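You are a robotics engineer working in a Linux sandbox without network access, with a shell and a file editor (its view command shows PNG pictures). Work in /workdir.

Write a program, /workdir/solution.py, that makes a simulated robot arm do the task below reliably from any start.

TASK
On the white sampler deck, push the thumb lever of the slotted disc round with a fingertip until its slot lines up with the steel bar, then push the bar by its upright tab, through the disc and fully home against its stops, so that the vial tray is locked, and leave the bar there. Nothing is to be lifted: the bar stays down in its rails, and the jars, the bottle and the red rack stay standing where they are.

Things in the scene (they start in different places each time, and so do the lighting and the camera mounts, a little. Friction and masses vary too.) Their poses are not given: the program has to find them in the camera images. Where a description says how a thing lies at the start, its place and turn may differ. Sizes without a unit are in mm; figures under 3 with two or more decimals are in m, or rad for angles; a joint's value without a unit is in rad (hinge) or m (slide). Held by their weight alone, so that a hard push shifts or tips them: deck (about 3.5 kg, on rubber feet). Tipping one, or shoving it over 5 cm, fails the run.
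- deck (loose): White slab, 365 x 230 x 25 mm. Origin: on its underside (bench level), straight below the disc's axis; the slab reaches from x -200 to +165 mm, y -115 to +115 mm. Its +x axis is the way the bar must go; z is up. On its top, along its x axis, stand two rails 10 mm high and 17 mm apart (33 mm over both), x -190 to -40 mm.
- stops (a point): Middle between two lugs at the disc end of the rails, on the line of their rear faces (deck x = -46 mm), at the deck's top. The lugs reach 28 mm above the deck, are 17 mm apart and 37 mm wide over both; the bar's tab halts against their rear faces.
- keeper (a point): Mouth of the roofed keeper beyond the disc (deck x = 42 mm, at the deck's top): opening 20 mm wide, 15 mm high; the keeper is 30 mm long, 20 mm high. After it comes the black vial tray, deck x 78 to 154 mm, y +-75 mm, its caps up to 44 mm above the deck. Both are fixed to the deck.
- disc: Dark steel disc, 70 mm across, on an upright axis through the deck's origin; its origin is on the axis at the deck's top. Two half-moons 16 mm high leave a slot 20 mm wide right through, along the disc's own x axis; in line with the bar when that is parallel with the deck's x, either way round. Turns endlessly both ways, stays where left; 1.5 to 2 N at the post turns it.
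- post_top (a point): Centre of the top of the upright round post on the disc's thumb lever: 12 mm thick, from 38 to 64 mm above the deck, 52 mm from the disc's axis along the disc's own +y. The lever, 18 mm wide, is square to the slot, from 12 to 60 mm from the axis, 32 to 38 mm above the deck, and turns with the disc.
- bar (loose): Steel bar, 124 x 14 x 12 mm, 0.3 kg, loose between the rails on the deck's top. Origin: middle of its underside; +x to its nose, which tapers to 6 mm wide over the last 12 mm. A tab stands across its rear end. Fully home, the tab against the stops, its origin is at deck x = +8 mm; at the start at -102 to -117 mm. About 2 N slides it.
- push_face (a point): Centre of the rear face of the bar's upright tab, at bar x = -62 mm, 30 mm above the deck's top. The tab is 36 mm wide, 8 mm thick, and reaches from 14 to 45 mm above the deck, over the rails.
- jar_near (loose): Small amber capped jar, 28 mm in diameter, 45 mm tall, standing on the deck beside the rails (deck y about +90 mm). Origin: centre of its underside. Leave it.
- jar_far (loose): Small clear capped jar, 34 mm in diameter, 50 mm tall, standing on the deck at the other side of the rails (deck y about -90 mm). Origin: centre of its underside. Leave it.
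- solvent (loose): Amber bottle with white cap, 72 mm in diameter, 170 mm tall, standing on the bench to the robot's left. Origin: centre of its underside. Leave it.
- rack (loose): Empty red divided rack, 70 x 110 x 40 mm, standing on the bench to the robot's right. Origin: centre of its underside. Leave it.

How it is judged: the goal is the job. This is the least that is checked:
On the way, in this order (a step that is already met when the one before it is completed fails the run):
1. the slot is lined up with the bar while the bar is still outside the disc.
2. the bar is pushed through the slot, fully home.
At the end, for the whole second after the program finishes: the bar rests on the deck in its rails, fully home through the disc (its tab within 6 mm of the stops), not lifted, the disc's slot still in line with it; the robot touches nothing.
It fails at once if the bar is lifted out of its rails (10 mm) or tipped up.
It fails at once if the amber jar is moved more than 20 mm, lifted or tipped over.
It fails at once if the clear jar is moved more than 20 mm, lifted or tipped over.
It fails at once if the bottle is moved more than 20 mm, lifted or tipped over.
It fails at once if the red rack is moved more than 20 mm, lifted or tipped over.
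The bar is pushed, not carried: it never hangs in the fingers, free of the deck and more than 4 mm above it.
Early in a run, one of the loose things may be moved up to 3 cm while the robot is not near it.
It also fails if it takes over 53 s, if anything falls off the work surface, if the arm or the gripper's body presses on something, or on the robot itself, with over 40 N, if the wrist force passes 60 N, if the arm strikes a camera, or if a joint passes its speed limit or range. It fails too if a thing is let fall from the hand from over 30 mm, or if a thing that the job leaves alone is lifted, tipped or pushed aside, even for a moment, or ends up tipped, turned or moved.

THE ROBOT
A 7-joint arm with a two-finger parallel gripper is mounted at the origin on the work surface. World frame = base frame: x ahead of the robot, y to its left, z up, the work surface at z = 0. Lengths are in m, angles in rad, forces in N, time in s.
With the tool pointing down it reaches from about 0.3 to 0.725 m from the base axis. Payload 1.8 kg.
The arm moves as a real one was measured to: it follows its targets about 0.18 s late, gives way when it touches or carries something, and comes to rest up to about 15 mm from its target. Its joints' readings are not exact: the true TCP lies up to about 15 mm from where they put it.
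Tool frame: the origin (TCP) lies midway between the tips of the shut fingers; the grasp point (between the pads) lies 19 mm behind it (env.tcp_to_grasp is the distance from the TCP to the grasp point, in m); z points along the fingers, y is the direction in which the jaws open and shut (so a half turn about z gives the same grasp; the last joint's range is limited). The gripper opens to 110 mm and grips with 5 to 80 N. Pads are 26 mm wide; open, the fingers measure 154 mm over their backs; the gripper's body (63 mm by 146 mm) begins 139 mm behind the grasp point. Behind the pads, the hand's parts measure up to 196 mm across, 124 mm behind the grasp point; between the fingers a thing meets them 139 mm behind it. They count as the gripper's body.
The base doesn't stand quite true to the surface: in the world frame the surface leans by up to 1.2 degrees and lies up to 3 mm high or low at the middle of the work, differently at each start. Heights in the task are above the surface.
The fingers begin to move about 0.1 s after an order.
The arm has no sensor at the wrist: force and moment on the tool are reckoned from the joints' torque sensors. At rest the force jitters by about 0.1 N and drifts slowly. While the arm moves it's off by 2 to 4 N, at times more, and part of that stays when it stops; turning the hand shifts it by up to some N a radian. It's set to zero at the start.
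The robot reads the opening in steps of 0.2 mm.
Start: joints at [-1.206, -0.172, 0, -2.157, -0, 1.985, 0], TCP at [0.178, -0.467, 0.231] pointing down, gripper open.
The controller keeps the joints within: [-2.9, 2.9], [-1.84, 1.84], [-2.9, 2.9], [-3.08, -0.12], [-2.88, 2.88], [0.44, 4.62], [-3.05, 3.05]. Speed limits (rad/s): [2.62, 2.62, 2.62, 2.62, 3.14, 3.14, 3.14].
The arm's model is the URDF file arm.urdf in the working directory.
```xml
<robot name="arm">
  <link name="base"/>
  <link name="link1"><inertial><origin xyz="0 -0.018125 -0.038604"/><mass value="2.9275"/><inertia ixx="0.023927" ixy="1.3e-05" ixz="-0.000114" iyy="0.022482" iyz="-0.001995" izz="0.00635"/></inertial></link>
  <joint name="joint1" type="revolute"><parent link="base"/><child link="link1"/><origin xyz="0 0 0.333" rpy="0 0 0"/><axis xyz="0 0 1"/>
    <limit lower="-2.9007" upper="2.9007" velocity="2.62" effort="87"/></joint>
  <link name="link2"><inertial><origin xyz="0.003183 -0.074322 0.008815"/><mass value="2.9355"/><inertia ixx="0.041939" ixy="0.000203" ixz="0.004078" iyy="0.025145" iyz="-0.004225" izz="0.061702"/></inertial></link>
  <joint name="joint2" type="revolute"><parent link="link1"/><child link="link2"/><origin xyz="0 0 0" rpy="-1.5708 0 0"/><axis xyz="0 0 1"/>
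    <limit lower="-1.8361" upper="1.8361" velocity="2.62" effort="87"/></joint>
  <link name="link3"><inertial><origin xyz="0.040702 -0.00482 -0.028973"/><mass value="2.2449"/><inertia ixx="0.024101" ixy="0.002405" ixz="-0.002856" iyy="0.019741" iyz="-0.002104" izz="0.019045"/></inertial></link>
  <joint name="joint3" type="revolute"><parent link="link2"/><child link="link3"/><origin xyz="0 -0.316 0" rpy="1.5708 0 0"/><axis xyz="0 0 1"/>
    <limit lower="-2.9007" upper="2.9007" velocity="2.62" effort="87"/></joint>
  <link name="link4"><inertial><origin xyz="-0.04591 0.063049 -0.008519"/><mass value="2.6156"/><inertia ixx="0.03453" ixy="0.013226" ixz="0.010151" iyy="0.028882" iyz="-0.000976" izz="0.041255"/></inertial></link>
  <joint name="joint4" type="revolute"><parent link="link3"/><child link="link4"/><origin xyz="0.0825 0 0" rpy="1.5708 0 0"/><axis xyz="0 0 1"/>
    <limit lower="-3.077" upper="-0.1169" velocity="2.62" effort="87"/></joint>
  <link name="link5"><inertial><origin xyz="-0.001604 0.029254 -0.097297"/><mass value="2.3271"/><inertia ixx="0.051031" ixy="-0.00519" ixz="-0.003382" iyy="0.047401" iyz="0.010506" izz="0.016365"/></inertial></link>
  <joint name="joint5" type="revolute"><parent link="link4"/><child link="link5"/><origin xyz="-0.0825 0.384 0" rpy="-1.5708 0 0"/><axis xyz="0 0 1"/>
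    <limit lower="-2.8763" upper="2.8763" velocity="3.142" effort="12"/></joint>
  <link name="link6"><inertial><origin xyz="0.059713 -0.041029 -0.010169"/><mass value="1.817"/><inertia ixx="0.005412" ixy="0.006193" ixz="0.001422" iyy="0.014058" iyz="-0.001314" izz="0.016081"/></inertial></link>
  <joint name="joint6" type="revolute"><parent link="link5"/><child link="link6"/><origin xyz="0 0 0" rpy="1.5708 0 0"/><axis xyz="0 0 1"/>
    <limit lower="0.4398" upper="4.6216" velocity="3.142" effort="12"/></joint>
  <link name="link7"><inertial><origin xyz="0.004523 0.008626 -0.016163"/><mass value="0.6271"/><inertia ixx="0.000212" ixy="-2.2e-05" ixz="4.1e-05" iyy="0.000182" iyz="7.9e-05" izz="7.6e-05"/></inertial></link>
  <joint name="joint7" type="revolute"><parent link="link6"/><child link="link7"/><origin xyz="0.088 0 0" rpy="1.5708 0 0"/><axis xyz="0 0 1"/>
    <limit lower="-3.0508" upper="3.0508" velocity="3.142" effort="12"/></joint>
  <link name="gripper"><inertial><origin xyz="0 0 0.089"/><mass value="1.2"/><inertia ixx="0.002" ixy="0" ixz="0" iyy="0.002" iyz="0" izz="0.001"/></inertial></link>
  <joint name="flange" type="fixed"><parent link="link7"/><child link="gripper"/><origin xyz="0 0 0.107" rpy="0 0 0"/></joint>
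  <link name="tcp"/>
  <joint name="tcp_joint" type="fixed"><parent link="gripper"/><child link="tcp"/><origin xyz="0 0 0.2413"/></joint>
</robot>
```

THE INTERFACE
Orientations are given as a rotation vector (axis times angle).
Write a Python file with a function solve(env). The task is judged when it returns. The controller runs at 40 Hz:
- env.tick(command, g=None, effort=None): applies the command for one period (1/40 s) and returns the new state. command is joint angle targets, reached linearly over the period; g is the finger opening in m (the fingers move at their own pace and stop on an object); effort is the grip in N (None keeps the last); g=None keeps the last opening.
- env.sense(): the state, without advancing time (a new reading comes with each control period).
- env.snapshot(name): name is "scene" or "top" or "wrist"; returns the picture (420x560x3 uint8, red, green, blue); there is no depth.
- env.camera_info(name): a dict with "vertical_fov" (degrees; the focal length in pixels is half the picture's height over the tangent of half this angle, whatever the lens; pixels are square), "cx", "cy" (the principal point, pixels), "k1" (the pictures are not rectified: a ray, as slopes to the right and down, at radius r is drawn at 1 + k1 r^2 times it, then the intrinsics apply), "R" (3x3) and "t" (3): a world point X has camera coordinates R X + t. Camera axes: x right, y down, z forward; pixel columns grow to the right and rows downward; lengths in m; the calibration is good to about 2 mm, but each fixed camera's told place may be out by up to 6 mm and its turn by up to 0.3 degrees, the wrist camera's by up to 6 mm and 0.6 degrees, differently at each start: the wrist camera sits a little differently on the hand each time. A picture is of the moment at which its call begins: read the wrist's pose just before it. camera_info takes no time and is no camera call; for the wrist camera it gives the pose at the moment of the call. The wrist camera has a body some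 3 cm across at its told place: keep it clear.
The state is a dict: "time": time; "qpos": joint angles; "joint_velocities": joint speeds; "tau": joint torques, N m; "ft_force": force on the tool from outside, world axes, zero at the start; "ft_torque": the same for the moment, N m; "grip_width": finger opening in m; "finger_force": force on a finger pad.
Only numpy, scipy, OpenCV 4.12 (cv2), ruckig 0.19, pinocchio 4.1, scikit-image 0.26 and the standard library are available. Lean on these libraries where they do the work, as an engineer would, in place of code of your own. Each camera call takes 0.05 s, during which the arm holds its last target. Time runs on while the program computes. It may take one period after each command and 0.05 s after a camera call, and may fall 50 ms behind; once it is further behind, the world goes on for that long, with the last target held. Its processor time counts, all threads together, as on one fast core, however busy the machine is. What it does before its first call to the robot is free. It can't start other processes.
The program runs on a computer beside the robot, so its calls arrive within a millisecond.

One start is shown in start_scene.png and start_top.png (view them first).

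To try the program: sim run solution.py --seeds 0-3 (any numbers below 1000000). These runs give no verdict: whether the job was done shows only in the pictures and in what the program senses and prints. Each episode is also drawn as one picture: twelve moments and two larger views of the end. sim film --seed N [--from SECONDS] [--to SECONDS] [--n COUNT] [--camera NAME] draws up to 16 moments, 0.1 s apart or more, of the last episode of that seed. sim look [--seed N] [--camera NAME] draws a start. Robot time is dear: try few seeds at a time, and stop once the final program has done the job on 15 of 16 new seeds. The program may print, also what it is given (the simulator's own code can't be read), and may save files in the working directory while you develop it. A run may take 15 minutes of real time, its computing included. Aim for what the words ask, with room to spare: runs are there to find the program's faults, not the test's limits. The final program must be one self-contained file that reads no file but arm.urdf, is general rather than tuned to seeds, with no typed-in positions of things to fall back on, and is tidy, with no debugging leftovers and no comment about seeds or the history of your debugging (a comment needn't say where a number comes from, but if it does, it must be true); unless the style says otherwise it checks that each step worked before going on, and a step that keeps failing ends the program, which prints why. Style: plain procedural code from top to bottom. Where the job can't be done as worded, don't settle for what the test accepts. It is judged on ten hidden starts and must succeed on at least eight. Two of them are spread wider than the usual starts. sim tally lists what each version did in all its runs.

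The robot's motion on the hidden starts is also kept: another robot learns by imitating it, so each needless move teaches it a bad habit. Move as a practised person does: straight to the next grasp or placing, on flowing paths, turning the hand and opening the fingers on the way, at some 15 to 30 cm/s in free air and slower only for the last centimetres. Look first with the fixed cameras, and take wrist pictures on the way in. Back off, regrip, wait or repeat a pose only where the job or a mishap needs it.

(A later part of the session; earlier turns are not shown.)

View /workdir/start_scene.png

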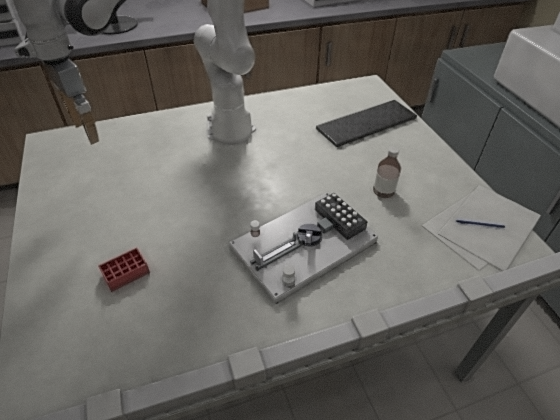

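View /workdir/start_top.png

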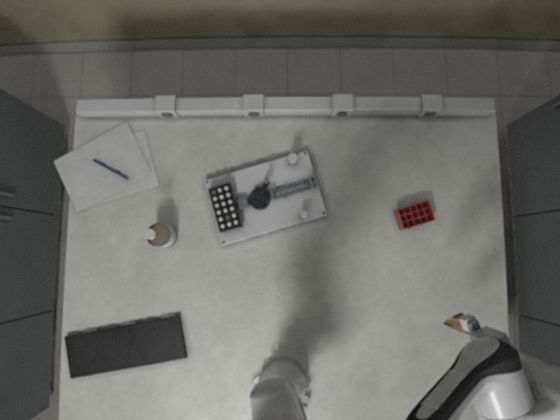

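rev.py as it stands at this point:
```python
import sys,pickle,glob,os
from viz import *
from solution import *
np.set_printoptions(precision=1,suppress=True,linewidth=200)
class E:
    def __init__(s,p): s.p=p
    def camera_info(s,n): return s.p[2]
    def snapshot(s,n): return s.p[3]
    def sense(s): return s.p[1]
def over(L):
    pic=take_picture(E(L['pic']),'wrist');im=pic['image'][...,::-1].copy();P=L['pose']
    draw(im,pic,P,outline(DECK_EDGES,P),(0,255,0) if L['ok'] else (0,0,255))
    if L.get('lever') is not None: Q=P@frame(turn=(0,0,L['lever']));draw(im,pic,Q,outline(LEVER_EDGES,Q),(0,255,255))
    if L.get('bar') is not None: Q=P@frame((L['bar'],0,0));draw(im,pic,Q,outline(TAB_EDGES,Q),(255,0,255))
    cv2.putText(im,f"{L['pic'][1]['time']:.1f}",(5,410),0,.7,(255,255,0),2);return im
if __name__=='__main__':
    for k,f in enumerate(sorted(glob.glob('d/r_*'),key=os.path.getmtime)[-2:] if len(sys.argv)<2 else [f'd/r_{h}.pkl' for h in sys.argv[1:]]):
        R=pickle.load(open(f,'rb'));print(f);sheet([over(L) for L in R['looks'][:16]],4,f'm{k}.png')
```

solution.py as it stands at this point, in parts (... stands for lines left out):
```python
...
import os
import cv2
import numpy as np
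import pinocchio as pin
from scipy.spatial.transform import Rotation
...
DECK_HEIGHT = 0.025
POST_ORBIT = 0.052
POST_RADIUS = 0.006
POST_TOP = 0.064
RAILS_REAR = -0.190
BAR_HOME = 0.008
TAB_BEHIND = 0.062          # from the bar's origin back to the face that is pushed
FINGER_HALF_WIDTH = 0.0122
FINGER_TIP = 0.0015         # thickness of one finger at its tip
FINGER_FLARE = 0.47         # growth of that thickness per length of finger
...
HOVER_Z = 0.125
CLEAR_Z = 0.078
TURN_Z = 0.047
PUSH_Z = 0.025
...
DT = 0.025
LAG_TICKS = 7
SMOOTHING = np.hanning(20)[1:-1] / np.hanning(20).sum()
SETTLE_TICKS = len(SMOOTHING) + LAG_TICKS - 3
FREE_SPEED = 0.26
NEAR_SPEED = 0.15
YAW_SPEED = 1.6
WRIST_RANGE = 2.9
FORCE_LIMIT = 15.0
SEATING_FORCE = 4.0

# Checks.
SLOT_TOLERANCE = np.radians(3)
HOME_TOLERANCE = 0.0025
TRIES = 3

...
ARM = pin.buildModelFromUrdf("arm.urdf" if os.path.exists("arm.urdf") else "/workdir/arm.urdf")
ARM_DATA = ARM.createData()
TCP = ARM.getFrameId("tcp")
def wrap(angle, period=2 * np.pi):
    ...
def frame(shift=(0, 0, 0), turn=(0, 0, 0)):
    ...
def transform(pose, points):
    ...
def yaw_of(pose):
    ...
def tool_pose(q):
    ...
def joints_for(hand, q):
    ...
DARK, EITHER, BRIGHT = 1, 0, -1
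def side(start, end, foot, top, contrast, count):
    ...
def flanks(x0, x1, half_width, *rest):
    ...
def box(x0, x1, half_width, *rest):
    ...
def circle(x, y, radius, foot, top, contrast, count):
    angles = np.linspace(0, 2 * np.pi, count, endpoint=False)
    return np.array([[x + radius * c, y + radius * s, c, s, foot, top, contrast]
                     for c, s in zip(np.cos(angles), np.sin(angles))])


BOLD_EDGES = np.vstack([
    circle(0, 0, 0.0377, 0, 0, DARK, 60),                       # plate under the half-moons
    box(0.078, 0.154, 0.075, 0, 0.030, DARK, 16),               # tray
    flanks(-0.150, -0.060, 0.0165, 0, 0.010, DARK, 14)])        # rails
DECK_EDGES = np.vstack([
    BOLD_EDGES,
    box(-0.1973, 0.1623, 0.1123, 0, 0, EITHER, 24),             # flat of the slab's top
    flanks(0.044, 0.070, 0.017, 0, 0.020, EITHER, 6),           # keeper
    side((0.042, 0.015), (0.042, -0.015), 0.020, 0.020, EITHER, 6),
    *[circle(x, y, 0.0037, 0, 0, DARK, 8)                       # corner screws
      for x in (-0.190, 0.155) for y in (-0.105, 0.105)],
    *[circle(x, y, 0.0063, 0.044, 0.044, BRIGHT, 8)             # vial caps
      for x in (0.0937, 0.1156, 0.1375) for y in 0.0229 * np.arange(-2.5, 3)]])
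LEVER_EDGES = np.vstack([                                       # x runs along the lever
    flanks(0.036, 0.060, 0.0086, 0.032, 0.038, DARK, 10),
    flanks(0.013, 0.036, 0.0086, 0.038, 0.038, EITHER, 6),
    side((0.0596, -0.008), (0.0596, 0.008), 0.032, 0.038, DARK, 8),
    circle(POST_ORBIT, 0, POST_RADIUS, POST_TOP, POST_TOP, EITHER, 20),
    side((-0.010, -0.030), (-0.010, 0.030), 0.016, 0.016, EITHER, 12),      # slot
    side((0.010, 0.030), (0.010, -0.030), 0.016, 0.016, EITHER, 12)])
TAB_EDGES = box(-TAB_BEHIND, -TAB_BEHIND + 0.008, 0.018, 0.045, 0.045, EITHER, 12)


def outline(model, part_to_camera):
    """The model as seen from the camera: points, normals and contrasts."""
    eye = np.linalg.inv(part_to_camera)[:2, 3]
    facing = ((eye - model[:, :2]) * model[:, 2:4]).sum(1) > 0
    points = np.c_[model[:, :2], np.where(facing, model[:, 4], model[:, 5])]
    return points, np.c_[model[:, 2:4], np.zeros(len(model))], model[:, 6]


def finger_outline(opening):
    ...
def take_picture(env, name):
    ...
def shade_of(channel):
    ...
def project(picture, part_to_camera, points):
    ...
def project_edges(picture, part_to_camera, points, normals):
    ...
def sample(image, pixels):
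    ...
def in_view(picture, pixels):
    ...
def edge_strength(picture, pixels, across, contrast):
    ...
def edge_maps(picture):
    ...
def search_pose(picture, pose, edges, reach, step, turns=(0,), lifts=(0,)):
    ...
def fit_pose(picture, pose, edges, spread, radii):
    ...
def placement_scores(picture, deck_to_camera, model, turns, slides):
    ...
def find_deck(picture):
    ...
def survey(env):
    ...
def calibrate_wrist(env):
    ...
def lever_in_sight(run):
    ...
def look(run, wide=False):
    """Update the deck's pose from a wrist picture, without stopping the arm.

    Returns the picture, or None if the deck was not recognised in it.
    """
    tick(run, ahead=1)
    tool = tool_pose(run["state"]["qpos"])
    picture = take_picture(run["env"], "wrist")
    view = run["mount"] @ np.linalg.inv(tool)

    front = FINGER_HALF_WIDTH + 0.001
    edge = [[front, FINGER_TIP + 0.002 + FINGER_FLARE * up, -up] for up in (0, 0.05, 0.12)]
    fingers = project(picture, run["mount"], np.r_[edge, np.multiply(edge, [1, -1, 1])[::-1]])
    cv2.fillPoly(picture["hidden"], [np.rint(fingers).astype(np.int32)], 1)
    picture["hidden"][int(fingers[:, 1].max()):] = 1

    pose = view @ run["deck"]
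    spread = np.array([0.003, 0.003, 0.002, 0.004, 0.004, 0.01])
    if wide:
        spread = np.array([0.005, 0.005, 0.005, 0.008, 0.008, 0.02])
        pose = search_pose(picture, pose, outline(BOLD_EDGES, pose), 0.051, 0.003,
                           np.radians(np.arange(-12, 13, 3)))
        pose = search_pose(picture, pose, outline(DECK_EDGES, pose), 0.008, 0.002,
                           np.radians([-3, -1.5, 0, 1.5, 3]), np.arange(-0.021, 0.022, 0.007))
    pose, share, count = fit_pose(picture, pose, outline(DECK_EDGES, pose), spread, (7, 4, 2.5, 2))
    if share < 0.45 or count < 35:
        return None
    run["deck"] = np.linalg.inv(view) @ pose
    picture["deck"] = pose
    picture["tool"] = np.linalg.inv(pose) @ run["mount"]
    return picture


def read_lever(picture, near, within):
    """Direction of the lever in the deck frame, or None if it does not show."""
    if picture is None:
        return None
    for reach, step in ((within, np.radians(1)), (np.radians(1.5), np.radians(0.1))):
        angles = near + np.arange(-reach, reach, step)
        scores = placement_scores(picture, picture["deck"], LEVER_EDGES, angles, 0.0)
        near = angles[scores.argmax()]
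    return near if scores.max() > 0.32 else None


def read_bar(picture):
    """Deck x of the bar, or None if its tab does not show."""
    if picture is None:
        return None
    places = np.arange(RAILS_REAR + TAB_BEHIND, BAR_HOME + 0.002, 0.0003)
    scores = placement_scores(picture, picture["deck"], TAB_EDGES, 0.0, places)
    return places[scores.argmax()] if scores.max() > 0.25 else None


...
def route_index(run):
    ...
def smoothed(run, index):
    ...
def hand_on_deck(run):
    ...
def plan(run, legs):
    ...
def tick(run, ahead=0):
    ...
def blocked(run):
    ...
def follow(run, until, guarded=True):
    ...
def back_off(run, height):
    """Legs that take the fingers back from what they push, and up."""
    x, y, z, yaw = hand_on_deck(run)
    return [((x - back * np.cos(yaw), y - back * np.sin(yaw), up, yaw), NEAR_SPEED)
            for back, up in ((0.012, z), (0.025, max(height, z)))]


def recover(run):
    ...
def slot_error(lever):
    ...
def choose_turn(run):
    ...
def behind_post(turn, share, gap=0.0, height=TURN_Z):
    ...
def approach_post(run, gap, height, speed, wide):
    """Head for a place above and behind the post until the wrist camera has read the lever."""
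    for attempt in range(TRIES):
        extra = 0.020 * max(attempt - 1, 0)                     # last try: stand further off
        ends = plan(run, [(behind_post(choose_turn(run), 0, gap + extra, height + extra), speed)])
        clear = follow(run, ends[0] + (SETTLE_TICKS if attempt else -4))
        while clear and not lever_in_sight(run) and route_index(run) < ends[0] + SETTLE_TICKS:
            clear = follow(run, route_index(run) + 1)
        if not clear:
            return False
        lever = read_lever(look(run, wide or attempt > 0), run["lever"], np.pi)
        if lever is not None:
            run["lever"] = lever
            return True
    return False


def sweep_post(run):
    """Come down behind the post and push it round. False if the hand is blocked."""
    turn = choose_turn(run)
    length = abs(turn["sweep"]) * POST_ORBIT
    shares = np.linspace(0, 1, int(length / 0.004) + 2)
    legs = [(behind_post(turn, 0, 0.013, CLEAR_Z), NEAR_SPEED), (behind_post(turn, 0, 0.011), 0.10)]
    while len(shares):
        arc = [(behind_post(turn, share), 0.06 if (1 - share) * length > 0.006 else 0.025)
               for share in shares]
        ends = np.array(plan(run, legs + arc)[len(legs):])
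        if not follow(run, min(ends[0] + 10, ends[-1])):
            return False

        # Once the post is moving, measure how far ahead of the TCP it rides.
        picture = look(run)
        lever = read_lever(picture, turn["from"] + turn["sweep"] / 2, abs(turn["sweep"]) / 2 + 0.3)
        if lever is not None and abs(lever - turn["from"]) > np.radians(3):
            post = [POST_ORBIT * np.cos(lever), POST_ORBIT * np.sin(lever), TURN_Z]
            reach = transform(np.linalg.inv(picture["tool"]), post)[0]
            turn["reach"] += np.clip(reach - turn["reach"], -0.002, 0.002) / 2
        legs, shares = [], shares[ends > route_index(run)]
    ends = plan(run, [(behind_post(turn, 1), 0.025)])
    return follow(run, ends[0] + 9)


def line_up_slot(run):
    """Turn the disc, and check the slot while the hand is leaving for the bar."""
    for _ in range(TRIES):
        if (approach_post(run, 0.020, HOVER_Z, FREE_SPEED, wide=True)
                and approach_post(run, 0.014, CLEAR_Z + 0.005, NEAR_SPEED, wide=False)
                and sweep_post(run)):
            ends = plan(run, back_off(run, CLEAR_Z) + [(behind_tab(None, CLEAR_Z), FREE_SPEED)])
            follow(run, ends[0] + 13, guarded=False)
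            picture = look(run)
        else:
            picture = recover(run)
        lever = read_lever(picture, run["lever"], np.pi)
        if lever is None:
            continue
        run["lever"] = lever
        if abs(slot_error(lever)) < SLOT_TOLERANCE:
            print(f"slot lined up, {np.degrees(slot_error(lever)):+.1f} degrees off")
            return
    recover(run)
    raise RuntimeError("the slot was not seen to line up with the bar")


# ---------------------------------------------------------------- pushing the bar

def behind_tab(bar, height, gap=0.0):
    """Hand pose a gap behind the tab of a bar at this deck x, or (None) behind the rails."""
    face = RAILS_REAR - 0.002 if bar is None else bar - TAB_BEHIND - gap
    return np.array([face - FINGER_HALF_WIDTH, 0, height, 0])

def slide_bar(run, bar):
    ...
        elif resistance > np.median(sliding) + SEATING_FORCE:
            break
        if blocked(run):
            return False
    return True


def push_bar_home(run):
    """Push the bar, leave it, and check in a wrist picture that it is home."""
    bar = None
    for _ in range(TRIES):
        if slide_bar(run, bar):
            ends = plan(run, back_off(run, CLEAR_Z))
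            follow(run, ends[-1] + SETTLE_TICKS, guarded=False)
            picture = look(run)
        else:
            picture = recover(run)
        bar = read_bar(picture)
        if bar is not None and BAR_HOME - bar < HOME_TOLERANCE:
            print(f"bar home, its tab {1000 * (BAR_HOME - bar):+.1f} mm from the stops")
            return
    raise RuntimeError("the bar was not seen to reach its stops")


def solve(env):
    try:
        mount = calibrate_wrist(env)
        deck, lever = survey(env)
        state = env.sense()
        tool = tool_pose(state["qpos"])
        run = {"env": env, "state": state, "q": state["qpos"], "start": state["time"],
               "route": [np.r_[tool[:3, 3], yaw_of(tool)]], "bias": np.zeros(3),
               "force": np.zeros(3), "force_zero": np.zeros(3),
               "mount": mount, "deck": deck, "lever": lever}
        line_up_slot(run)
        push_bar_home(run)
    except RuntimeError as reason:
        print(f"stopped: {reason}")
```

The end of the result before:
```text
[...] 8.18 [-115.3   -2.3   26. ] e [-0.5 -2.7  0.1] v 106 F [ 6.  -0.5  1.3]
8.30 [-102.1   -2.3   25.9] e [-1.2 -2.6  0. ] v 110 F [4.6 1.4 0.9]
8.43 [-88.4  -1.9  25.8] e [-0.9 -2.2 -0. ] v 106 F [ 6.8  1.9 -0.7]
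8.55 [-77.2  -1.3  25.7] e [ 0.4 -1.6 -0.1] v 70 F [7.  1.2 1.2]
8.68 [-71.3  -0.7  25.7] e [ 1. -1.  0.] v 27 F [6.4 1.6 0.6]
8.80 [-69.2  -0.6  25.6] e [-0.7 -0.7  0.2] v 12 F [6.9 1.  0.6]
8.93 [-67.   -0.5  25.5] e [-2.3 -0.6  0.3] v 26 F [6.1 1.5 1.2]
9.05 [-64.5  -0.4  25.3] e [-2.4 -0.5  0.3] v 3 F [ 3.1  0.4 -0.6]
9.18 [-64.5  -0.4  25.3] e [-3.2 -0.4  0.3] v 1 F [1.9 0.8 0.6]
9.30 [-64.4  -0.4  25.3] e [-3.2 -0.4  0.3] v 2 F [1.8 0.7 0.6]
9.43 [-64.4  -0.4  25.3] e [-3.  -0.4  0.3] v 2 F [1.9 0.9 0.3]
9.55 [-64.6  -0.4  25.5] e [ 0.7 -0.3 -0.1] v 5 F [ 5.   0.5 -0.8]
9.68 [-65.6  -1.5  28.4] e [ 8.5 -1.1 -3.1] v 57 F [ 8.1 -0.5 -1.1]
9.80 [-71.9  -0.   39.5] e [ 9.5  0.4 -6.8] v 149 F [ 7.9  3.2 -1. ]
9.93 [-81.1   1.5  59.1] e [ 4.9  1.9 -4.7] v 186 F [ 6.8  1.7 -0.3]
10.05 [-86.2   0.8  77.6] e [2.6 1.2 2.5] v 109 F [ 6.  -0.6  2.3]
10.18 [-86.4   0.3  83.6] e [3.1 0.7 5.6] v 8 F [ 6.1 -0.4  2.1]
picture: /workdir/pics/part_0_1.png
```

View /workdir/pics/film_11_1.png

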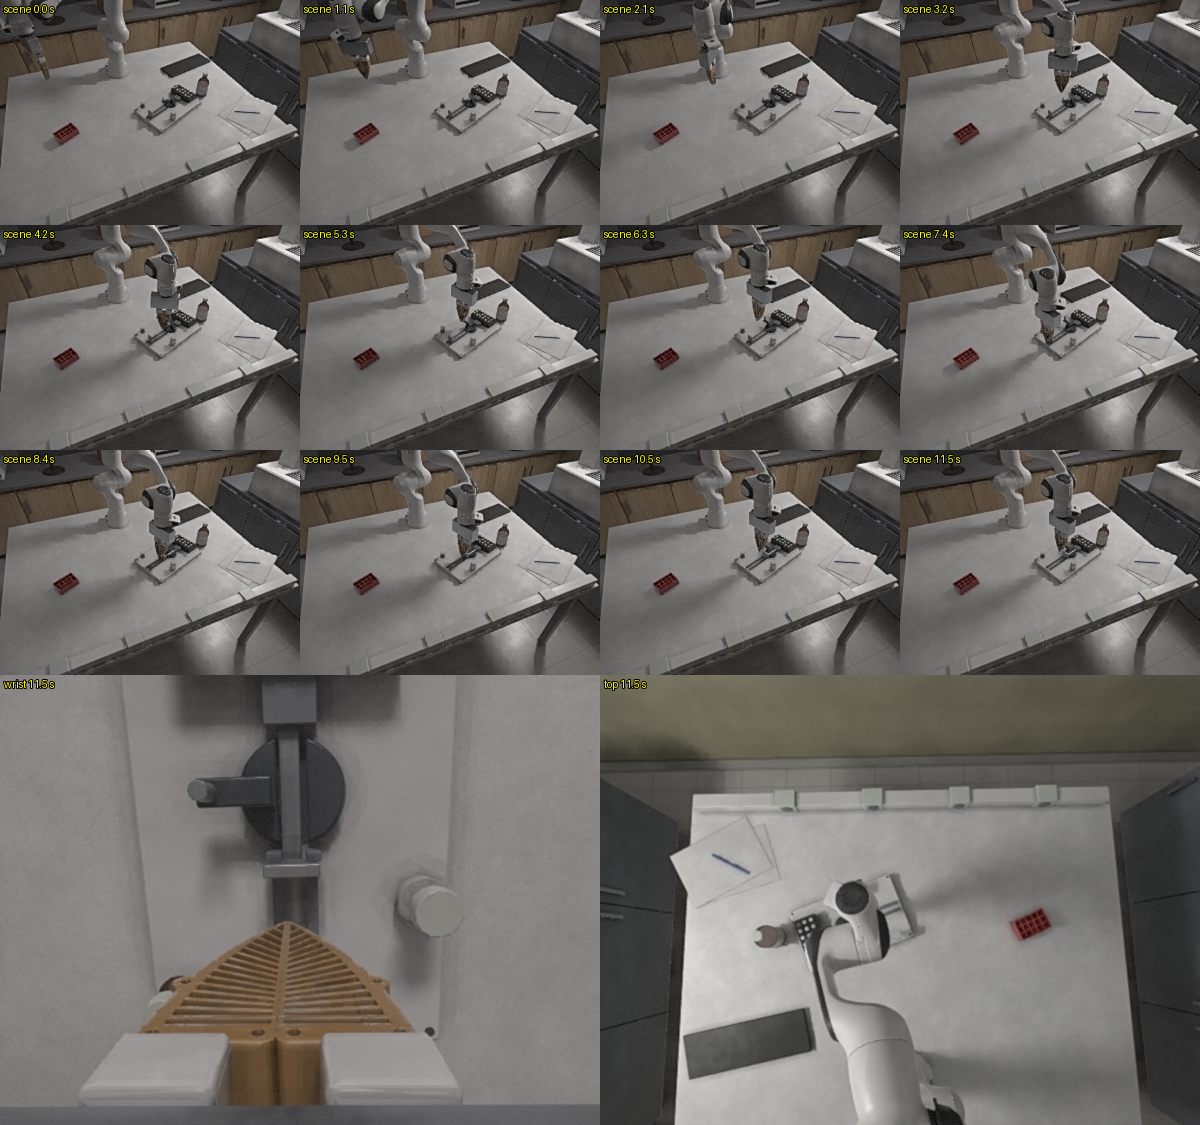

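```bash
cd /workdir; python - <<'E'
s=open('solution.py').read()
def rep(a,b):
    global s
    assert s.count(a)==1,a
    s=s.replace(a,b)
def span(a,b,t):
    global s
    i=s.index(a);j=s.index(b,i);s=s[:i]+t+s[j:]
span('def read_lever','def read_bar','''def read_lever(picture, expected, within=np.radians(12)):
    """Direction of the lever in the deck frame, or None if no direction stands out.

    A direction far from the expected one needs stronger evidence.
    """
    if picture is None:
        return None
    angles = expected + np.radians(np.arange(-180, 180))
    scores = placement_scores(picture, picture["deck"], LEVER_EDGES, angles, 0.0)
    scores -= 0.08 * (np.abs(angles - expected) > within)
    best = angles[scores.argmax()]
    rival = scores[np.abs(wrap(angles - best)) > np.radians(15)].max()
    if scores.max() < max(rival + 0.05, 0.25):
        return None
    angles = best + np.radians(np.arange(-1.5, 1.5, 0.1))
    return angles[placement_scores(picture, picture["deck"], LEVER_EDGES, angles, 0.0).argmax()]


''')
rep('share < 0.45 or','share < 0.5 or')
rep('SEATING_FORCE = 4.0','SEATING_FORCE = 3.0')
rep('''up, yaw), NEAR_SPEED)
            for back, up in ((0.012, z), (0.025, max(height, z)))]''','''up, yaw), speed)
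            for back, up, speed in ((0.018, z, 0.09), (0.030, max(height, z), NEAR_SPEED))]''')
rep('wide or attempt > 0), run["lever"], np.pi)','wide or attempt > 0), run["lever"])')
rep('''    ends = plan(run, [(behind_post(turn, 1), 0.025)])
''','''    run["lever"] = turn["from"] + turn["sweep"]
    ends = plan(run, [(behind_post(turn, 1), 0.025)])
''')
span('def line_up_slot','# ---------------------------------------------------------------- pushing','''def line_up_slot(run):
    """Turn the disc, and check the slot while the hand is leaving for the bar."""
    for _ in range(TRIES):
        seen = approach_post(run, 0.020, HOVER_Z, FREE_SPEED, wide=True)
        if seen and abs(slot_error(run["lever"])) < SLOT_TOLERANCE:
            return
        seen = seen and approach_post(run, 0.014, CLEAR_Z + 0.005, NEAR_SPEED, wide=False)
        if seen and sweep_post(run):
            ends = plan(run, back_off(run, CLEAR_Z) + [(behind_tab(None, CLEAR_Z), FREE_SPEED)])
            follow(run, ends[0] + 10, guarded=False)
            picture = look(run)
        else:
            picture = recover(run)
        lever = read_lever(picture, run["lever"])
        if lever is not None:
            run["lever"] = lever
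            if abs(slot_error(lever)) < SLOT_TOLERANCE:
                return
    follow(run, len(run["route"]) + SETTLE_TICKS)
    raise RuntimeError("the slot was not seen to line up with the bar")


''')
span('def push_bar_home','def solve','''def push_bar_home(run):
    """Push the bar, leave it, and check in a wrist picture that it is home. Returns its deck x."""
    bar = None
    for _ in range(TRIES):
        if slide_bar(run, bar):
            ends = plan(run, back_off(run, CLEAR_Z))
            follow(run, ends[-1] + SETTLE_TICKS, guarded=False)
            picture = look(run)
        else:
            picture = recover(run)
        bar = read_bar(picture)
        if bar is not None and BAR_HOME - bar < HOME_TOLERANCE:
            return bar
        lever = read_lever(picture, run["lever"])
        if lever is not None and abs(slot_error(lever)) > 3 * SLOT_TOLERANCE:
            raise RuntimeError("the disc has turned out of line and blocks the bar")
    raise RuntimeError("the bar was not seen to reach its stops")


''')
rep('''        push_bar_home(run)
''','''        print(f"slot lined up, {np.degrees(slot_error(run['lever'])):+.1f} degrees off")
        bar = push_bar_home(run)
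        print(f"bar home, its tab measured {1000 * (BAR_HOME - bar):+.1f} mm from the stops")
''')
open('solution.py','w').write(s)
E
cat solution.py hooks.py > dev.py; cp dev.py fault.py; cat >> fault.py <<'E'
# faults: deck 3 cm from where it was surveyed, first sweep overshoots, first push stops short
_sv2,_sw,_ct,_sb=survey,sweep_post,choose_turn,slide_bar
N=dict(s=0,b=0,on=False)
def survey(env):
    d,l=_sv2(env);return d@frame((.024,-.018,0),(0,0,.08)),l
def choose_turn(run):
    t=_ct(run)
    if N['on']: t['sweep']+=np.sign(t['sweep'])*.15
    return t
def sweep_post(run):
    N['on']=N['s']==0;N['s']+=1;r=_sw(run);N['on']=False;return r
def slide_bar(run,bar):
    global BAR_HOME
    if N['b']==0: BAR_HOME=-.008
    N['b']+=1;r=_sb(run,bar);BAR_HOME=.008;return r
E
sim run fault.py --seeds 5-6
```

```text
seed 5: ran (16.34 s, 0.07 s of it while the program computed)
  peaks (forces smoothed over 0.04 s; joint_speed as a share of its limit): {'wrist_N': 2.51, 'joint_speed': 0.59}
  printed:
    slot lined up, -1.9 degrees off
    bar home, its tab measured -0.8 mm from the stops
    4a0f3 fing 0.96 [  66.4    1.1 -222.8] deck [664.1 -53.1] 80 lever 126
    2.74 cpu48 W fit 0.66 97 d[-31.1   9.6   7.3] r[ 0.  -0.1 79.9] tcp[-71.3  54.2 125.1] F[ 1.  -4.7  0.3] lever 124.4 (0.61) post[40.5 14.4]
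    3.02 cpu18  fit 0.79 199 d[-0.3  0.2  0.3] r[-0.1 -0.2 80. ] tcp[-35.1  21.4 116. ] F[ 2.8 -4.5  0.4] lever 124.1 (0.57) post[ 12.7 -19.5]
    3.87 cpu15  fit 0.67 99 d[ 1.1  0.7 -0.8] r[-0.1 -0.2 79.8] tcp[-57.   34.2  49.5] F[ 1.  -7.1  1.1] lever 124.9 (0.53) post[28.6  0.1]
    4.27 cpu16  fit 0.68 112 d[ 0.2  0.2 -0.2] r[-0.1 -0.2 80. ] tcp[-38.2  40.   46.3] F[ 2.7 -7.5 -0.4] lever 113.5 (0.47) post[18.7 -4.1]
    4.54 cpu12  fit 0.70 129 d[ 0.3 -0.2 -0.2] r[-0.2 -0.3 80.1] tcp[-23.1  48.   47.3] F[ 2.2 -8.   0.5] lever 95.4 (0.54) post[18.5 -1.9]
    5.34 cpu13  fit 0.69 129 d[-0.  -0.2  0.2] r[-0.2 -0.3 80.1] tcp[-14.9  51.6  47. ] F[ 2.5 -3.5 -0.6] lever 82.6 (0.58) post[21.6  0.1]
    7.39 cpu39 W fit 0.84 218 d[ 0.3 -0.4 -0.7] r[-0.5 -0.6 79.9] tcp[ 23.2  48.  115.2] F[ 1.7 -2.6 -1.4] lever 83.1 (0.63) post[11.5 12.4]
    7.67 cpu11  fit 0.81 141 d[ 0.3 -0.3  0.1] r[-0.5 -0.6 79.9] tcp[ 37.8  49.1 122.4] F[ 1.  -1.3  0.2] lever 82.9 (0.65) post[29.9  8.1]
    8.52 cpu15  fit 0.71 76 d[ 0.7  0.4 -0.4] r[-0.5 -0.6 80.3] tcp[32.6 49.7 50.6] F[ 3.7 -0.1  0.8] lever 82.6 (0.59) post[26.   0.4]
    9.34 cpu13  fit 0.70 71 d[ 0.1  0.1 -0.4] r[-0.5 -0.6 80.2] tcp[24.6 50.4 47.8] F[ 2.5 -2.5  1.9] lever 88.1 (0.59) post[23.   1.2]
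    11.59 cpu12  fit 0.66 57 d[-4.2  0.7 -0.5] r[-0.4 -0.6 79.8] tcp[-189.2    2.1   77.7] F[ 1.2 -2.5  1.2]
    12.74 cpu14  fit 0.74 57 d[ 1.3  0.3 -1. ] r[-0.4 -0.6 79.9] tcp[-142.    -4.8   25.1] F[ 0.2 -4.2  0.3]
    14.99 cpu13  fit 0.75 78 d[ 0.1 -0.8  0.7] r[-0.3 -0.6 79.8] tcp[-103.9    2.3   83.1] F[-1.1 -5.2  1.7] bar 8.8 (0.45)
seed 6: ran (19.08 s, 0.06 s of it while the program computed)
  peaks (forces smoothed over 0.04 s; joint_speed as a share of its limit): {'wrist_N': 4.7, 'joint_speed': 0.58}
  printed:
    slot lined up, +2.9 degrees off
    bar home, its tab measured -0.8 mm from the stops
    0139a fing 0.91 [  71.2    1.  -216.1] deck [470.5 -18.7] 84 lever 242
    2.48 cpu44 W fit 0.77 173 d[-28.3  11.7   8.6] r[ 0.1  0.2 84.1] tcp[-72.5 -15.1 127.3] F[-4.9 -4.9  1.2] lever 240.0 (0.71) post[54.6  5.8]
    3.03 cpu13  fit 0.81 198 d[ 0.4 -0.5 -0.4] r[ 0.1  0.2 84.1] tcp[-38.3 -48.  108.1] F[-4.2 -2.5  0.8] lever 239.7 (0.64) post[10.9 -5.7]
    3.86 cpu16  fit 0.76 116 d[ 0.8  0.3 -0.2] r[ 0.2  0.1 84.1] tcp[-52.4 -38.5  46.9] F[-6.2 -4.3 -1.9] lever 239.5 (0.63) post[26.8 -0.4]
    4.23 cpu13  fit 0.77 145 d[ 0.3 -0.1 -0.3] r[ 0.2  0.1 84.2] tcp[-33.9 -45.9  46.5] F[-4.6 -6.9 -1. ] lever 251.5 (0.57) post[17.8  0.2]
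    4.46 cpu12  fit 0.78 155 d[ 0.1 -0.3  0.2] r[ 0.2  0.1 84.3] tcp[-23.1 -49.   48.4] F[-4.4 -8.3 -2. ] lever 263.8 (0.52) post[17.8  0.7]
    5.26 cpu13  fit 0.80 163 d[-0.1 -0.2  0. ] r[ 0.2  0.1 84.2] tcp[-14.  -50.9  47.5] F[-5.7 -3.9  0.2] lever 277.4 (0.55) post[20.7  0.3]
    7.21 cpu45 W fit 0.63 85 d[ 1.6 -0.6  0.3] r[ 0.2  0.  84.1] tcp[ 19.1 -46.9 114.1] F[-2.3 -1.   0.8] lever 277.5 (0.46) post[11.6  5.8]
    7.46 cpu19  fit 0.63 83 d[ 0.3 -0.4  0.5] r[ 0.2 -0.  84.2] tcp[ 33.9 -46.9 119.2] F[-2.4 -0.6  0.2] lever 277.2 (0.54) post[26.9  6.4]
    8.31 cpu13  fit 0.67 77 d[ 0.2  0.3 -0.5] r[ 0.2 -0.1 84.2] tcp[ 32.6 -49.2  49.5] F[ 0.6  0.5 -1.6] lever 277.5 (0.52) post[25.9 -0.5]
    9.13 cpu12  fit 0.69 79 d[ 0.   0.2 -0.4] r[ 0.2 -0.1 84.2] tcp[ 23.9 -52.1  49.5] F[-0.1 -2.3 -0.6] lever 272.9 (0.51) post[21.3  0.5]
    11.36 cpu14  fit 0.53 51 d[-4.5  2.6  0.5] r[ 0.3 -0.1 84.1] tcp[-189.1   -3.3   77.6] F[-6.1 -5.4  1.7]
    12.51 cpu12  fit 0.72 62 d[ 1.  -0.6 -0.5] r[ 0.3 -0.1 84.2] tcp[-141.7    0.8   24.7] F[-3.9 -6.4  0.9]
    14.76 cpu13  fit 0.72 77 d[ 0.1 -0.7  0.4] r[ 0.4 -0.1 84.2] tcp[-104.6    0.1   83.2] F[-3.5 -5.4  1.1] bar -2.9 (0.52) lever 272.8 (0.51) post[108.3  49. ]
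    15.21 cpu16  fit 0.75 79 d[0.1 0.  0.4] r[ 0.4 -0.  84.1] tcp[-103.6    3.    76. ] F[-4.  -6.4  1.8]
    17.73 cpu10  fit 0.73 83 d[-0.1 -0.1 -0.1] r[ 0.5 -0.  84.2] tcp[-90.7  -1.8  82.8] F[-5.5 -4.3 -1.2] bar 8.8 (0.50)
seed 5 drawn, picture: /workdir/pics/film_13_5.png
seed 6 drawn, picture: /workdir/pics/film_13_6.png
2 run
```

```bash
cd /workdir; python - <<'E'
from rev import *
ims=[]
for h,i in(('4a0f3',-1),('0139a',-3),('0139a',-1),('dc35e',-1),('6e180',-1),('59ea7',-1)):
    L=pickle.load(open(f'd/r_{h}.pkl','rb'))['looks'][i]
    ims+=[cv2.resize(a[110:250,210:350],None,fx=3.5,fy=3.5,interpolation=2) for a in(L['pic'][3][...,::-1],over(L))]
sheet(ims,4,'m.png')
E
mkdir -p keep; cp d/r_4a0f3.pkl d/r_f5.pkl; cp d/r_0139a.pkl d/r_f6.pkl; rmdir keep
```

View /workdir/m.png

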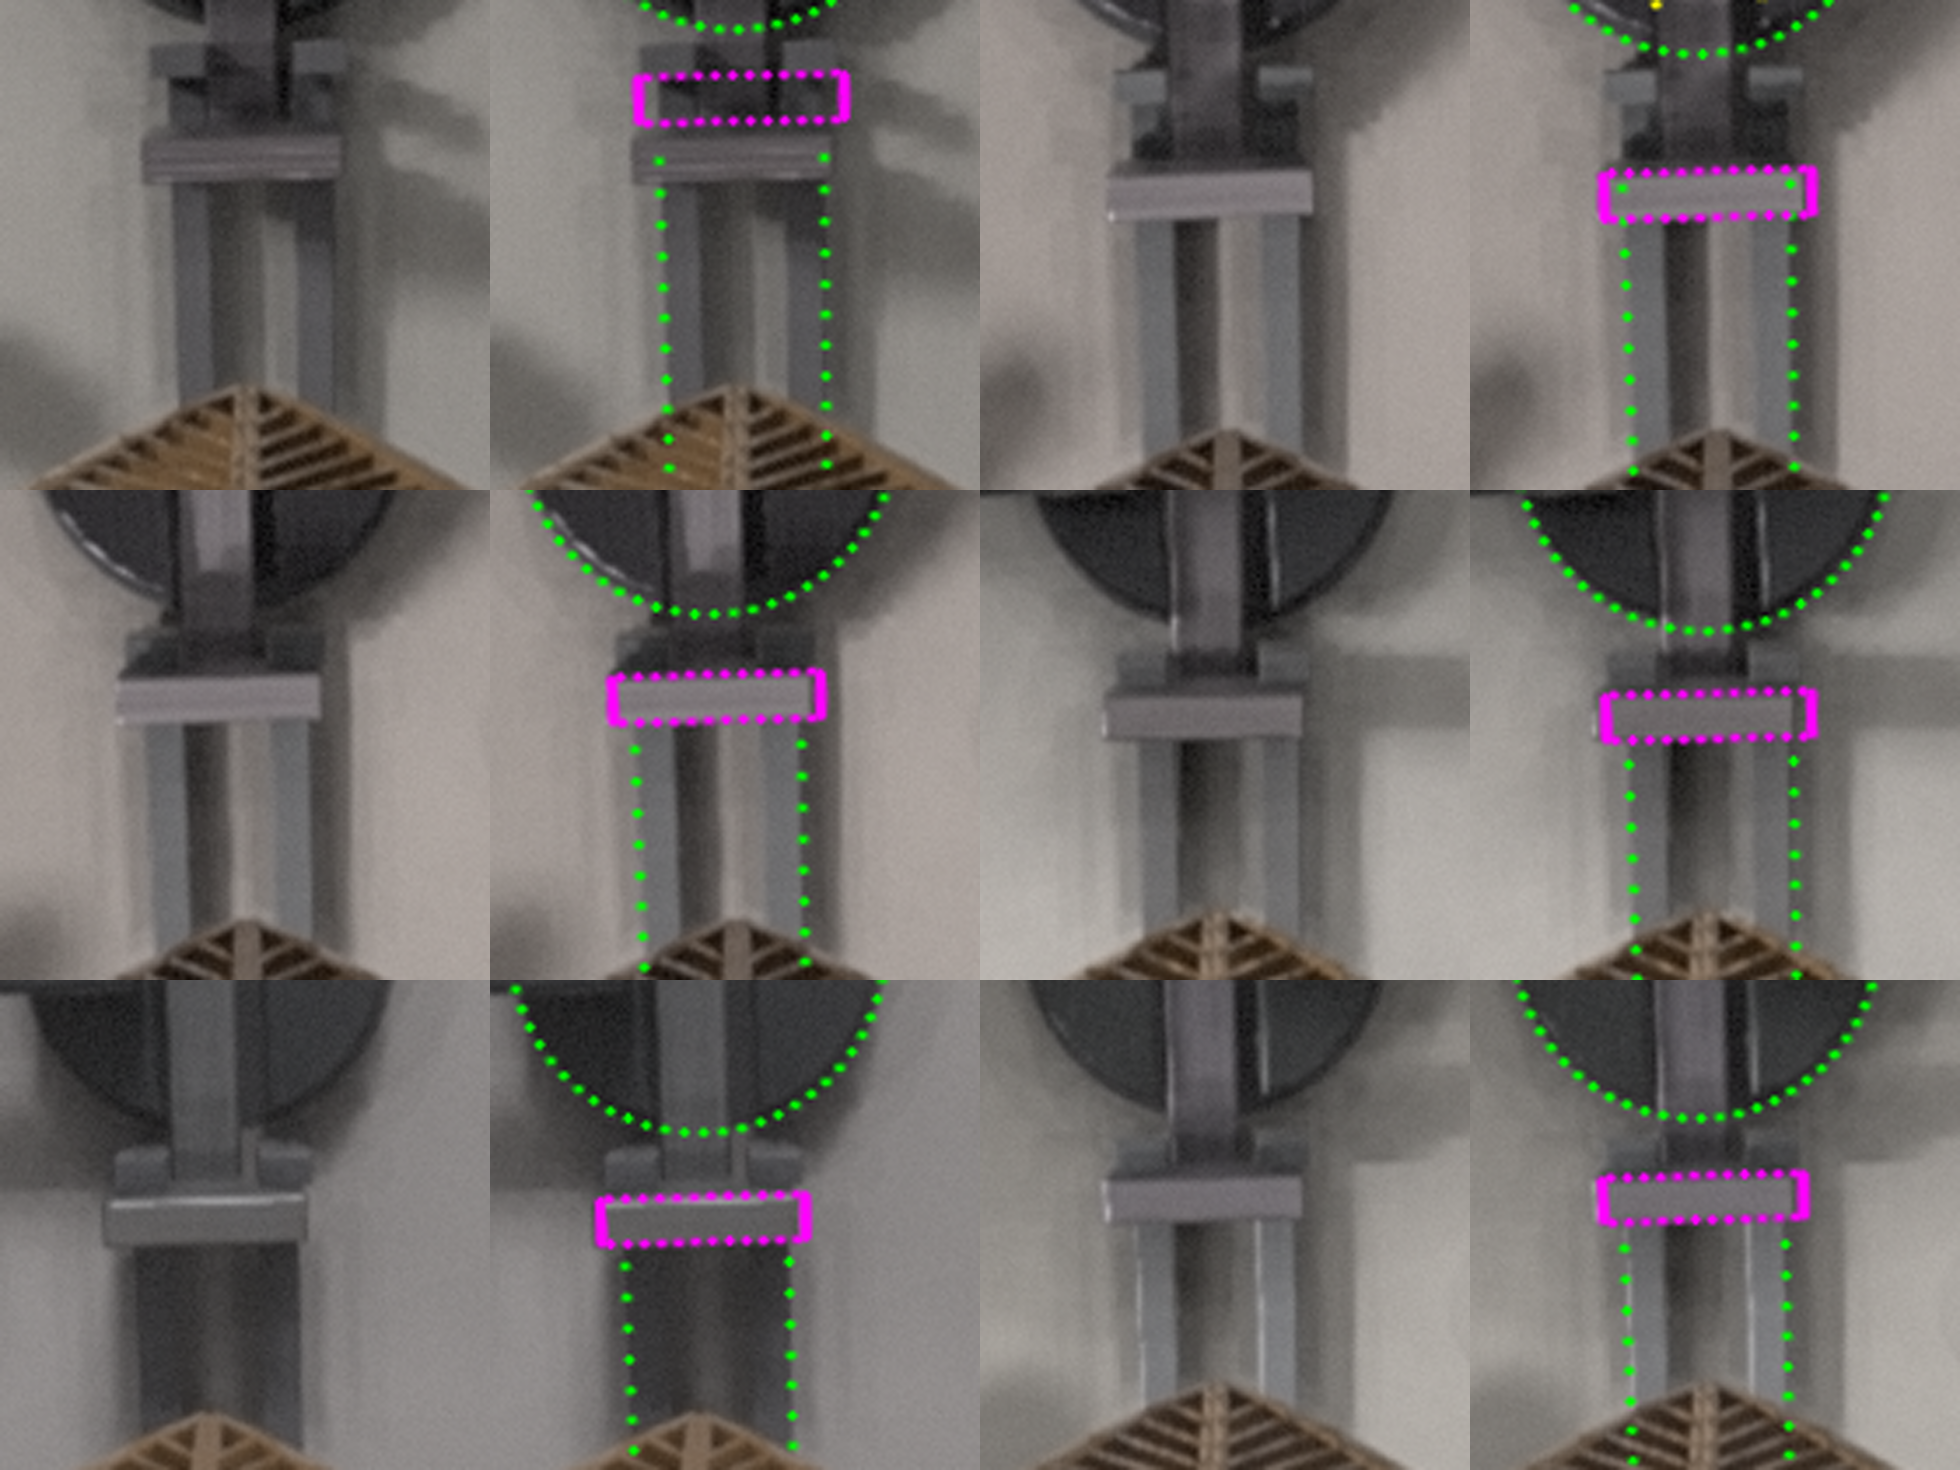

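```bash
cd /workdir; python - <<'E'
s=open('solution.py').read()
def rep(a,b):
    global s
    assert s.count(a)==1,a
    s=s.replace(a,b)
def span(a,b,t):
    global s
    i=s.index(a);j=s.index(b,i);s=s[:i]+t+s[j:]
span('def read_bar','    scores = placement_scores(picture, picture["deck"], TAB','''def read_bar(picture, expected):
    """Deck x of the bar, or None if its tab does not show near the expected place."""
    if picture is None:
        return None
    places = min(expected, BAR_HOME - 0.002) + np.arange(-0.003, 0.0045, 0.0002)
''')
span('TAB_EDGES = box','\n\ndef outline','''TAB_EDGES = np.vstack([                                         # long sides of the tab's top
    side((x, -0.016), (x, 0.016), 0.045, 0.045, EITHER, 20)
    for x in (-TAB_BEHIND, -TAB_BEHIND + 0.008)])
''')
rep('''        if slide_bar(run, bar):
''','''        clear = slide_bar(run, bar)
        reached = tool_pose(run["state"]["qpos"])[:3, 3]
        if clear:
''')
rep('''        bar = read_bar(picture)
''','''        fingers = transform(np.linalg.inv(run["deck"]), reached)[0]
        bar = read_bar(picture, fingers + FINGER_HALF_WIDTH + TAB_BEHIND)
''')
rep('''    ends = plan(run, [(behind_post(turn, 1), 0.025)])
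    return follow(run, ends[0] + 9)
''','''
    # The arm runs behind its route: let it all but arrive before it is called away.
    goal = behind_post(turn, 1)
    forward = [np.cos(goal[3]), np.sin(goal[3])]
    deadline = plan(run, [(goal, 0.025)])[0] + SETTLE_TICKS
    while (goal - hand_on_deck(run))[:2] @ forward > 0.001 and route_index(run) < deadline:
        tick(run)
        if blocked(run):
            return False
    return True
''')
open('solution.py','w').write(s)
E
sed -n '/^# faults/,$p' fault.py > f.txt; cat solution.py hooks.py > dev.py; cat dev.py f.txt > fault.py; sim run fault.py --seeds 5 | grep -v 'post\[1'; sim run dev.py --seeds 7-9
```

```text
seed 5: ran (19.99 s, 0.07 s of it while the program computed)
  peaks (forces smoothed over 0.04 s; joint_speed as a share of its limit): {'wrist_N': 5.9, 'joint_speed': 0.59}
  printed:
    slot lined up, -1.1 degrees off
    bar home, its tab measured -0.0 mm from the stops
    4a0f3 fing 0.96 [  66.4    1.1 -222.8] deck [664.1 -53.1] 80 lever 126
    2.74 cpu42 W fit 0.66 97 d[-31.1   9.6   7.3] r[ 0.  -0.1 79.9] tcp[-71.3  54.2 125.1] F[ 1.  -4.7  0.3] lever 124.4 (0.61) post[40.5 14.4]
    3.02 cpu17  fit 0.79 199 d[-0.3  0.2  0.3] r[-0.1 -0.2 80. ] tcp[-35.1  21.4 116. ] F[ 2.8 -4.5  0.4] lever 124.1 (0.57) post[ 12.7 -19.5]
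    3.87 cpu15  fit 0.67 99 d[ 1.1  0.7 -0.8] r[-0.1 -0.2 79.8] tcp[-57.   34.2  49.5] F[ 1.  -7.1  1.1] lever 124.9 (0.53) post[28.6  0.1]
    5.54 cpu18  fit 0.65 125 d[ 0.  -0.2  0. ] r[-0.2 -0.3 80. ] tcp[-13.7  52.   47. ] F[ 2.4 -4.7 -0.4] lever 81.9 (0.59) post[20.9  0.7]
    7.57 cpu47 W fit 0.84 222 d[ 0.3 -0.5 -0.8] r[-0.5 -0.6 79.9] tcp[ 22.5  47.8 114.9] F[ 0.9 -2.2 -0.7] lever 82.0 (0.64) post[ 9.6 11.8]
    7.84 cpu14  fit 0.79 143 d[ 0.3 -0.4 -0.1] r[-0.5 -0.6 80. ] tcp[ 37.4  48.8 122. ] F[ 2.2 -2.3 -0.8] lever 82.0 (0.64) post[28.4  8.8]
    8.69 cpu15  fit 0.70 74 d[ 0.7  0.5 -0.3] r[-0.5 -0.6 80.2] tcp[33.1 49.3 50.3] F[ 2.7 -0.8  1.2] lever 81.5 (0.57) post[25.6  0.6]
    9.82 cpu10  fit 0.69 70 d[ 0.2  0.  -0.2] r[-0.5 -0.6 80.1] tcp[22.1 51.6 47.5] F[ 2.5 -0.5  0.4] lever 88.9 (0.55) post[21.2  0.1]
    12.07 cpu15  fit 0.63 55 d[-4.1  0.8 -0.3] r[-0.5 -0.6 79.9] tcp[-189.6    2.5   77.5] F[ 1.  -5.4  0.1]
    13.22 cpu11  fit 0.69 54 d[ 1.   0.3 -1. ] r[-0.4 -0.6 79.9] tcp[-141.8   -4.9   25.2] F[ 2.2 -6.7  0.3]
    15.92 cpu13  fit 0.77 79 d[0.2 0.1 0.2] r[-0.3 -0.6 79.8] tcp[-103.5    1.5   75.8] F[-0.6 -5.4  1.4]
    18.64 cpu18  fit 0.74 81 d[-0.1 -0.3 -0.3] r[-0.3 -0.6 79.8] tcp[-90.8   1.6  84. ] F[ 0.4 -4.6  1.2] bar 8.0 (0.61)
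seed 5 drawn, picture: /workdir/pics/film_14_5.png
1 run
seed 7: ran (11.6 s)
  peaks (forces smoothed over 0.04 s; joint_speed as a share of its limit): {'wrist_N': 6.45, 'joint_speed': 0.31}
  printed:
    slot lined up, +0.9 degrees off
    bar home, its tab measured -0.6 mm from the stops
    45fee fing 0.88 [  71.3    4.1 -219.3] deck [593.6  76.9] 78 lever 158
    2.75 cpu46 W fit 0.59 101 d[ -4.2 -10.8  11.9] r[-0.   0.  77.5] tcp[-114.3   33.2  120.8] F[-4.2 -1.5  1.4] lever 155.4 (0.48) post[55.5 38.8]
    2.92 cpu12  fit 0.70 173 d[-0.1 -0.5 -0.3] r[-0.1  0.  77.5] tcp[-80.9  14.  115.2] F[-2.9 -2.  -0.5] lever 155.1 (0.49) post[32.1 12.9]
    3.77 cpu12  fit 0.63 105 d[ 1.3  0.6 -1.3] r[-0.2  0.  77.7] tcp[-68.8   4.8  44.9] F[-3.5 -4.4 -2.8] lever 153.5 (0.46) post[29.   0.1]
    4.17 cpu13  fit 0.69 124 d[0.3 0.4 0.1] r[-0.2  0.  77.6] tcp[-57.3  18.3  48.2] F[-2.3 -5.5  0.5] lever 144.7 (0.48) post[18.8 -2.4]
    4.55 cpu12  fit 0.68 123 d[0.5 0.2 0.3] r[-0.3 -0.  77.7] tcp[-43.5  38.5  47.5] F[-2.8 -3.7  2.9] lever 119.6 (0.51) post[19.1 -0.7]
    4.85 cpu11  fit 0.71 136 d[ 0.2 -0.1  0.3] r[-0.3 -0.1 77.8] tcp[-30.3  48.1  46.6] F[-2.8 -2.7  1.9] lever 103.0 (0.51) post[18.8  0.2]
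    5.72 cpu15  fit 0.69 128 d[ 0.1 -0.1 -0.1] r[-0.4 -0.2 77.8] tcp[-22.6  52.5  46.9] F[-3.4  0.   0.4] lever 90.9 (0.53) post[21.7  0.6]
    6.62 cpu14  fit 0.57 54 d[-3.1  0.6 -2. ] r[-0.4 -0.3 77.4] tcp[-182.7   12.8   79.6] F[-2.1 -2.7  1.8]
    7.92 cpu15  fit 0.74 60 d[ 1.1  0.3 -1.3] r[-0.4 -0.3 77.6] tcp[-126.3    2.6   27.4] F[-4.8 -1.7 -0.9]
    10.25 cpu14  fit 0.76 87 d[-0.3 -0.9  0.5] r[-0.4 -0.3 77.6] tcp[-89.7  -2.   83.3] F[-3.5 -0.6 -1.6] bar 8.6 (0.54)
seed 8: ran (11.55 s, 0.05 s of it while the program computed)
  peaks (forces smoothed over 0.04 s; joint_speed as a share of its limit): {'wrist_N': 5.82, 'joint_speed': 0.23}
  printed:
    slot lined up, +0.9 degrees off
    bar home, its tab measured -0.0 mm from the stops
    9ea89 fing 0.97 [  72.3    4.  -219.4] deck [572.7  74.4] 103 lever 220
    2.85 cpu42 W fit 0.76 162 d[-7.1 -6.9  5.2] r[ -0.1   0.3 103.2] tcp[-96.6  38.5 128.2] F[ 4.6  4.  -1. ] lever 225.8 (0.60) post[94.1 18.8]
    3.08 cpu11  fit 0.74 175 d[-0.  -0.2 -0.3] r[ -0.1   0.4 103. ] tcp[-69.7  -1.7 119.6] F[5.7 7.9 0.9] lever 224.8 (0.66) post[45.  13.4]
    3.92 cpu17  fit 0.70 109 d[ 1.2  0.9 -0.8] r[ -0.2   0.4 103. ] tcp[-60.9 -26.   46.1] F[ 6.2  6.8 -1.2] lever 224.9 (0.58) post[26.4 -0. ]
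    4.30 cpu15  fit 0.81 142 d[ 0.4  0.1 -0.3] r[ -0.2   0.4 103.1] tcp[-47.8 -38.5  50.7] F[8.  4.  1.8] lever 233.9 (0.52) post[17.5 -1.8]
    4.70 cpu13  fit 0.77 154 d[ 0.3 -0.3  0.2] r[ -0.3   0.5 103.1] tcp[-27.9 -50.4  47.4] F[7.1 6.9 1. ] lever 258.6 (0.57) post[17.6 -1.7]
    5.65 cpu13  fit 0.83 162 d[-0.4 -0.3  0.4] r[ -0.4   0.6 103.1] tcp[-21.6 -51.9  46.5] F[ 5.4  8.2 -0.1] lever 270.9 (0.58) post[22.5 -0.4]
    6.55 cpu11  fit 0.61 57 d[-2.5  1.3 -0.7] r[ -0.3   0.6 103. ] tcp[-185.6   -8.4   76. ] F[5.4 4.8 0.8]
    7.85 cpu10  fit 0.67 55 d[ 1.8  0.  -0.1] r[ -0.2   0.6 103. ] tcp[-127.3   -2.4   23.7] F[5.3 6.7 0. ]
    10.20 cpu16  fit 0.63 72 d[-0.2 -1.4 -0.1] r[ -0.2   0.6 103.1] tcp[-90.4   2.2  82.7] F[4.  7.4 0.9] bar 8.0 (0.65)
seed 9: ran (11.55 s, 0.05 s of it while the program computed)
  peaks (forces smoothed over 0.04 s; joint_speed as a share of its limit): {'wrist_N': 4.77, 'joint_speed': 0.22}
  printed:
    slot lined up, +0.0 degrees off
    bar home, its tab measured -0.4 mm from the stops
    dbef3 fing 0.97 [  70.2   -0.  -218.9] deck [613.6 -12.7] 103 lever 208
    2.67 cpu47 W fit 0.74 196 d[-10.9   0.7   5.1] r[ -0.2   0.5 102.8] tcp[-88.7  48.9 128.3] F[-2.6  2.  -0. ] lever 206.2 (0.46) post[81.4 10.9]
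    2.90 cpu16  fit 0.80 227 d[ 0.1 -0.1 -0.4] r[ -0.2   0.6 102.6] tcp[-66.7   7.5 119.6] F[-1.8  4.4  0.3] lever 206.4 (0.45) post[34.4  9.1]
    3.75 cpu15  fit 0.74 126 d[ 0.7  1.1 -0.4] r[ -0.2   0.6 102.5] tcp[-68.3  -8.4  46.1] F[-3.1  0.4 -2.2] lever 206.4 (0.49) post[26.2 -2.4]
    4.12 cpu15  fit 0.80 144 d[ 0.1 -0.3  0. ] r[ -0.1   0.6 102.7] tcp[-57.  -20.6  48.7] F[-5.1 -0.  -3.6] lever 215.4 (0.50) post[17.5  0.4]
    4.50 cpu17  fit 0.77 143 d[ 0.3 -0.1  0.1] r[ -0.1   0.6 102.6] tcp[-42.5 -40.8  48.1] F[-5.  -0.6 -0.1] lever 240.8 (0.47) post[17.7 -1.1]
    4.80 cpu10  fit 0.73 143 d[ 0.3 -0.2  0.2] r[ -0.1   0.6 102.7] tcp[-30.1 -49.4  47.9] F[-5.1  0.6 -0.6] lever 256.5 (0.43) post[18.  -1.7]
    5.83 cpu13  fit 0.76 146 d[-0.4 -0.   0.2] r[ -0.    0.6 102.6] tcp[-20.4 -51.5  46.7] F[-4.7  1.  -3.1] lever 270.0 (0.48) post[20.4  0.1]
    6.72 cpu11  fit 0.73 68 d[-2.3  2.4 -0.7] r[  0.    0.6 102.6] tcp[-183.1   -4.5   77.4] F[-5.2 -0.6 -1. ]
    8.03 cpu16  fit 0.64 50 d[ 1.9 -0.8  0.5] r[  0.1   0.6 102.5] tcp[-128.3   -3.6   23.5] F[-4.1 -1.9 -2.8]
    10.20 cpu15  fit 0.75 84 d[-0.3 -1.1  0.2] r[  0.1   0.6 102.4] tcp[-91.1   2.1  82. ] F[-4.4  0.7 -0.9] bar 8.4 (0.59)
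seed 7 drawn, picture: /workdir/pics/film_17_7.png
seed 8 drawn, picture: /workdir/pics/film_17_8.png
seed 9 drawn, picture: /workdir/pics/film_17_9.png
3 run
```

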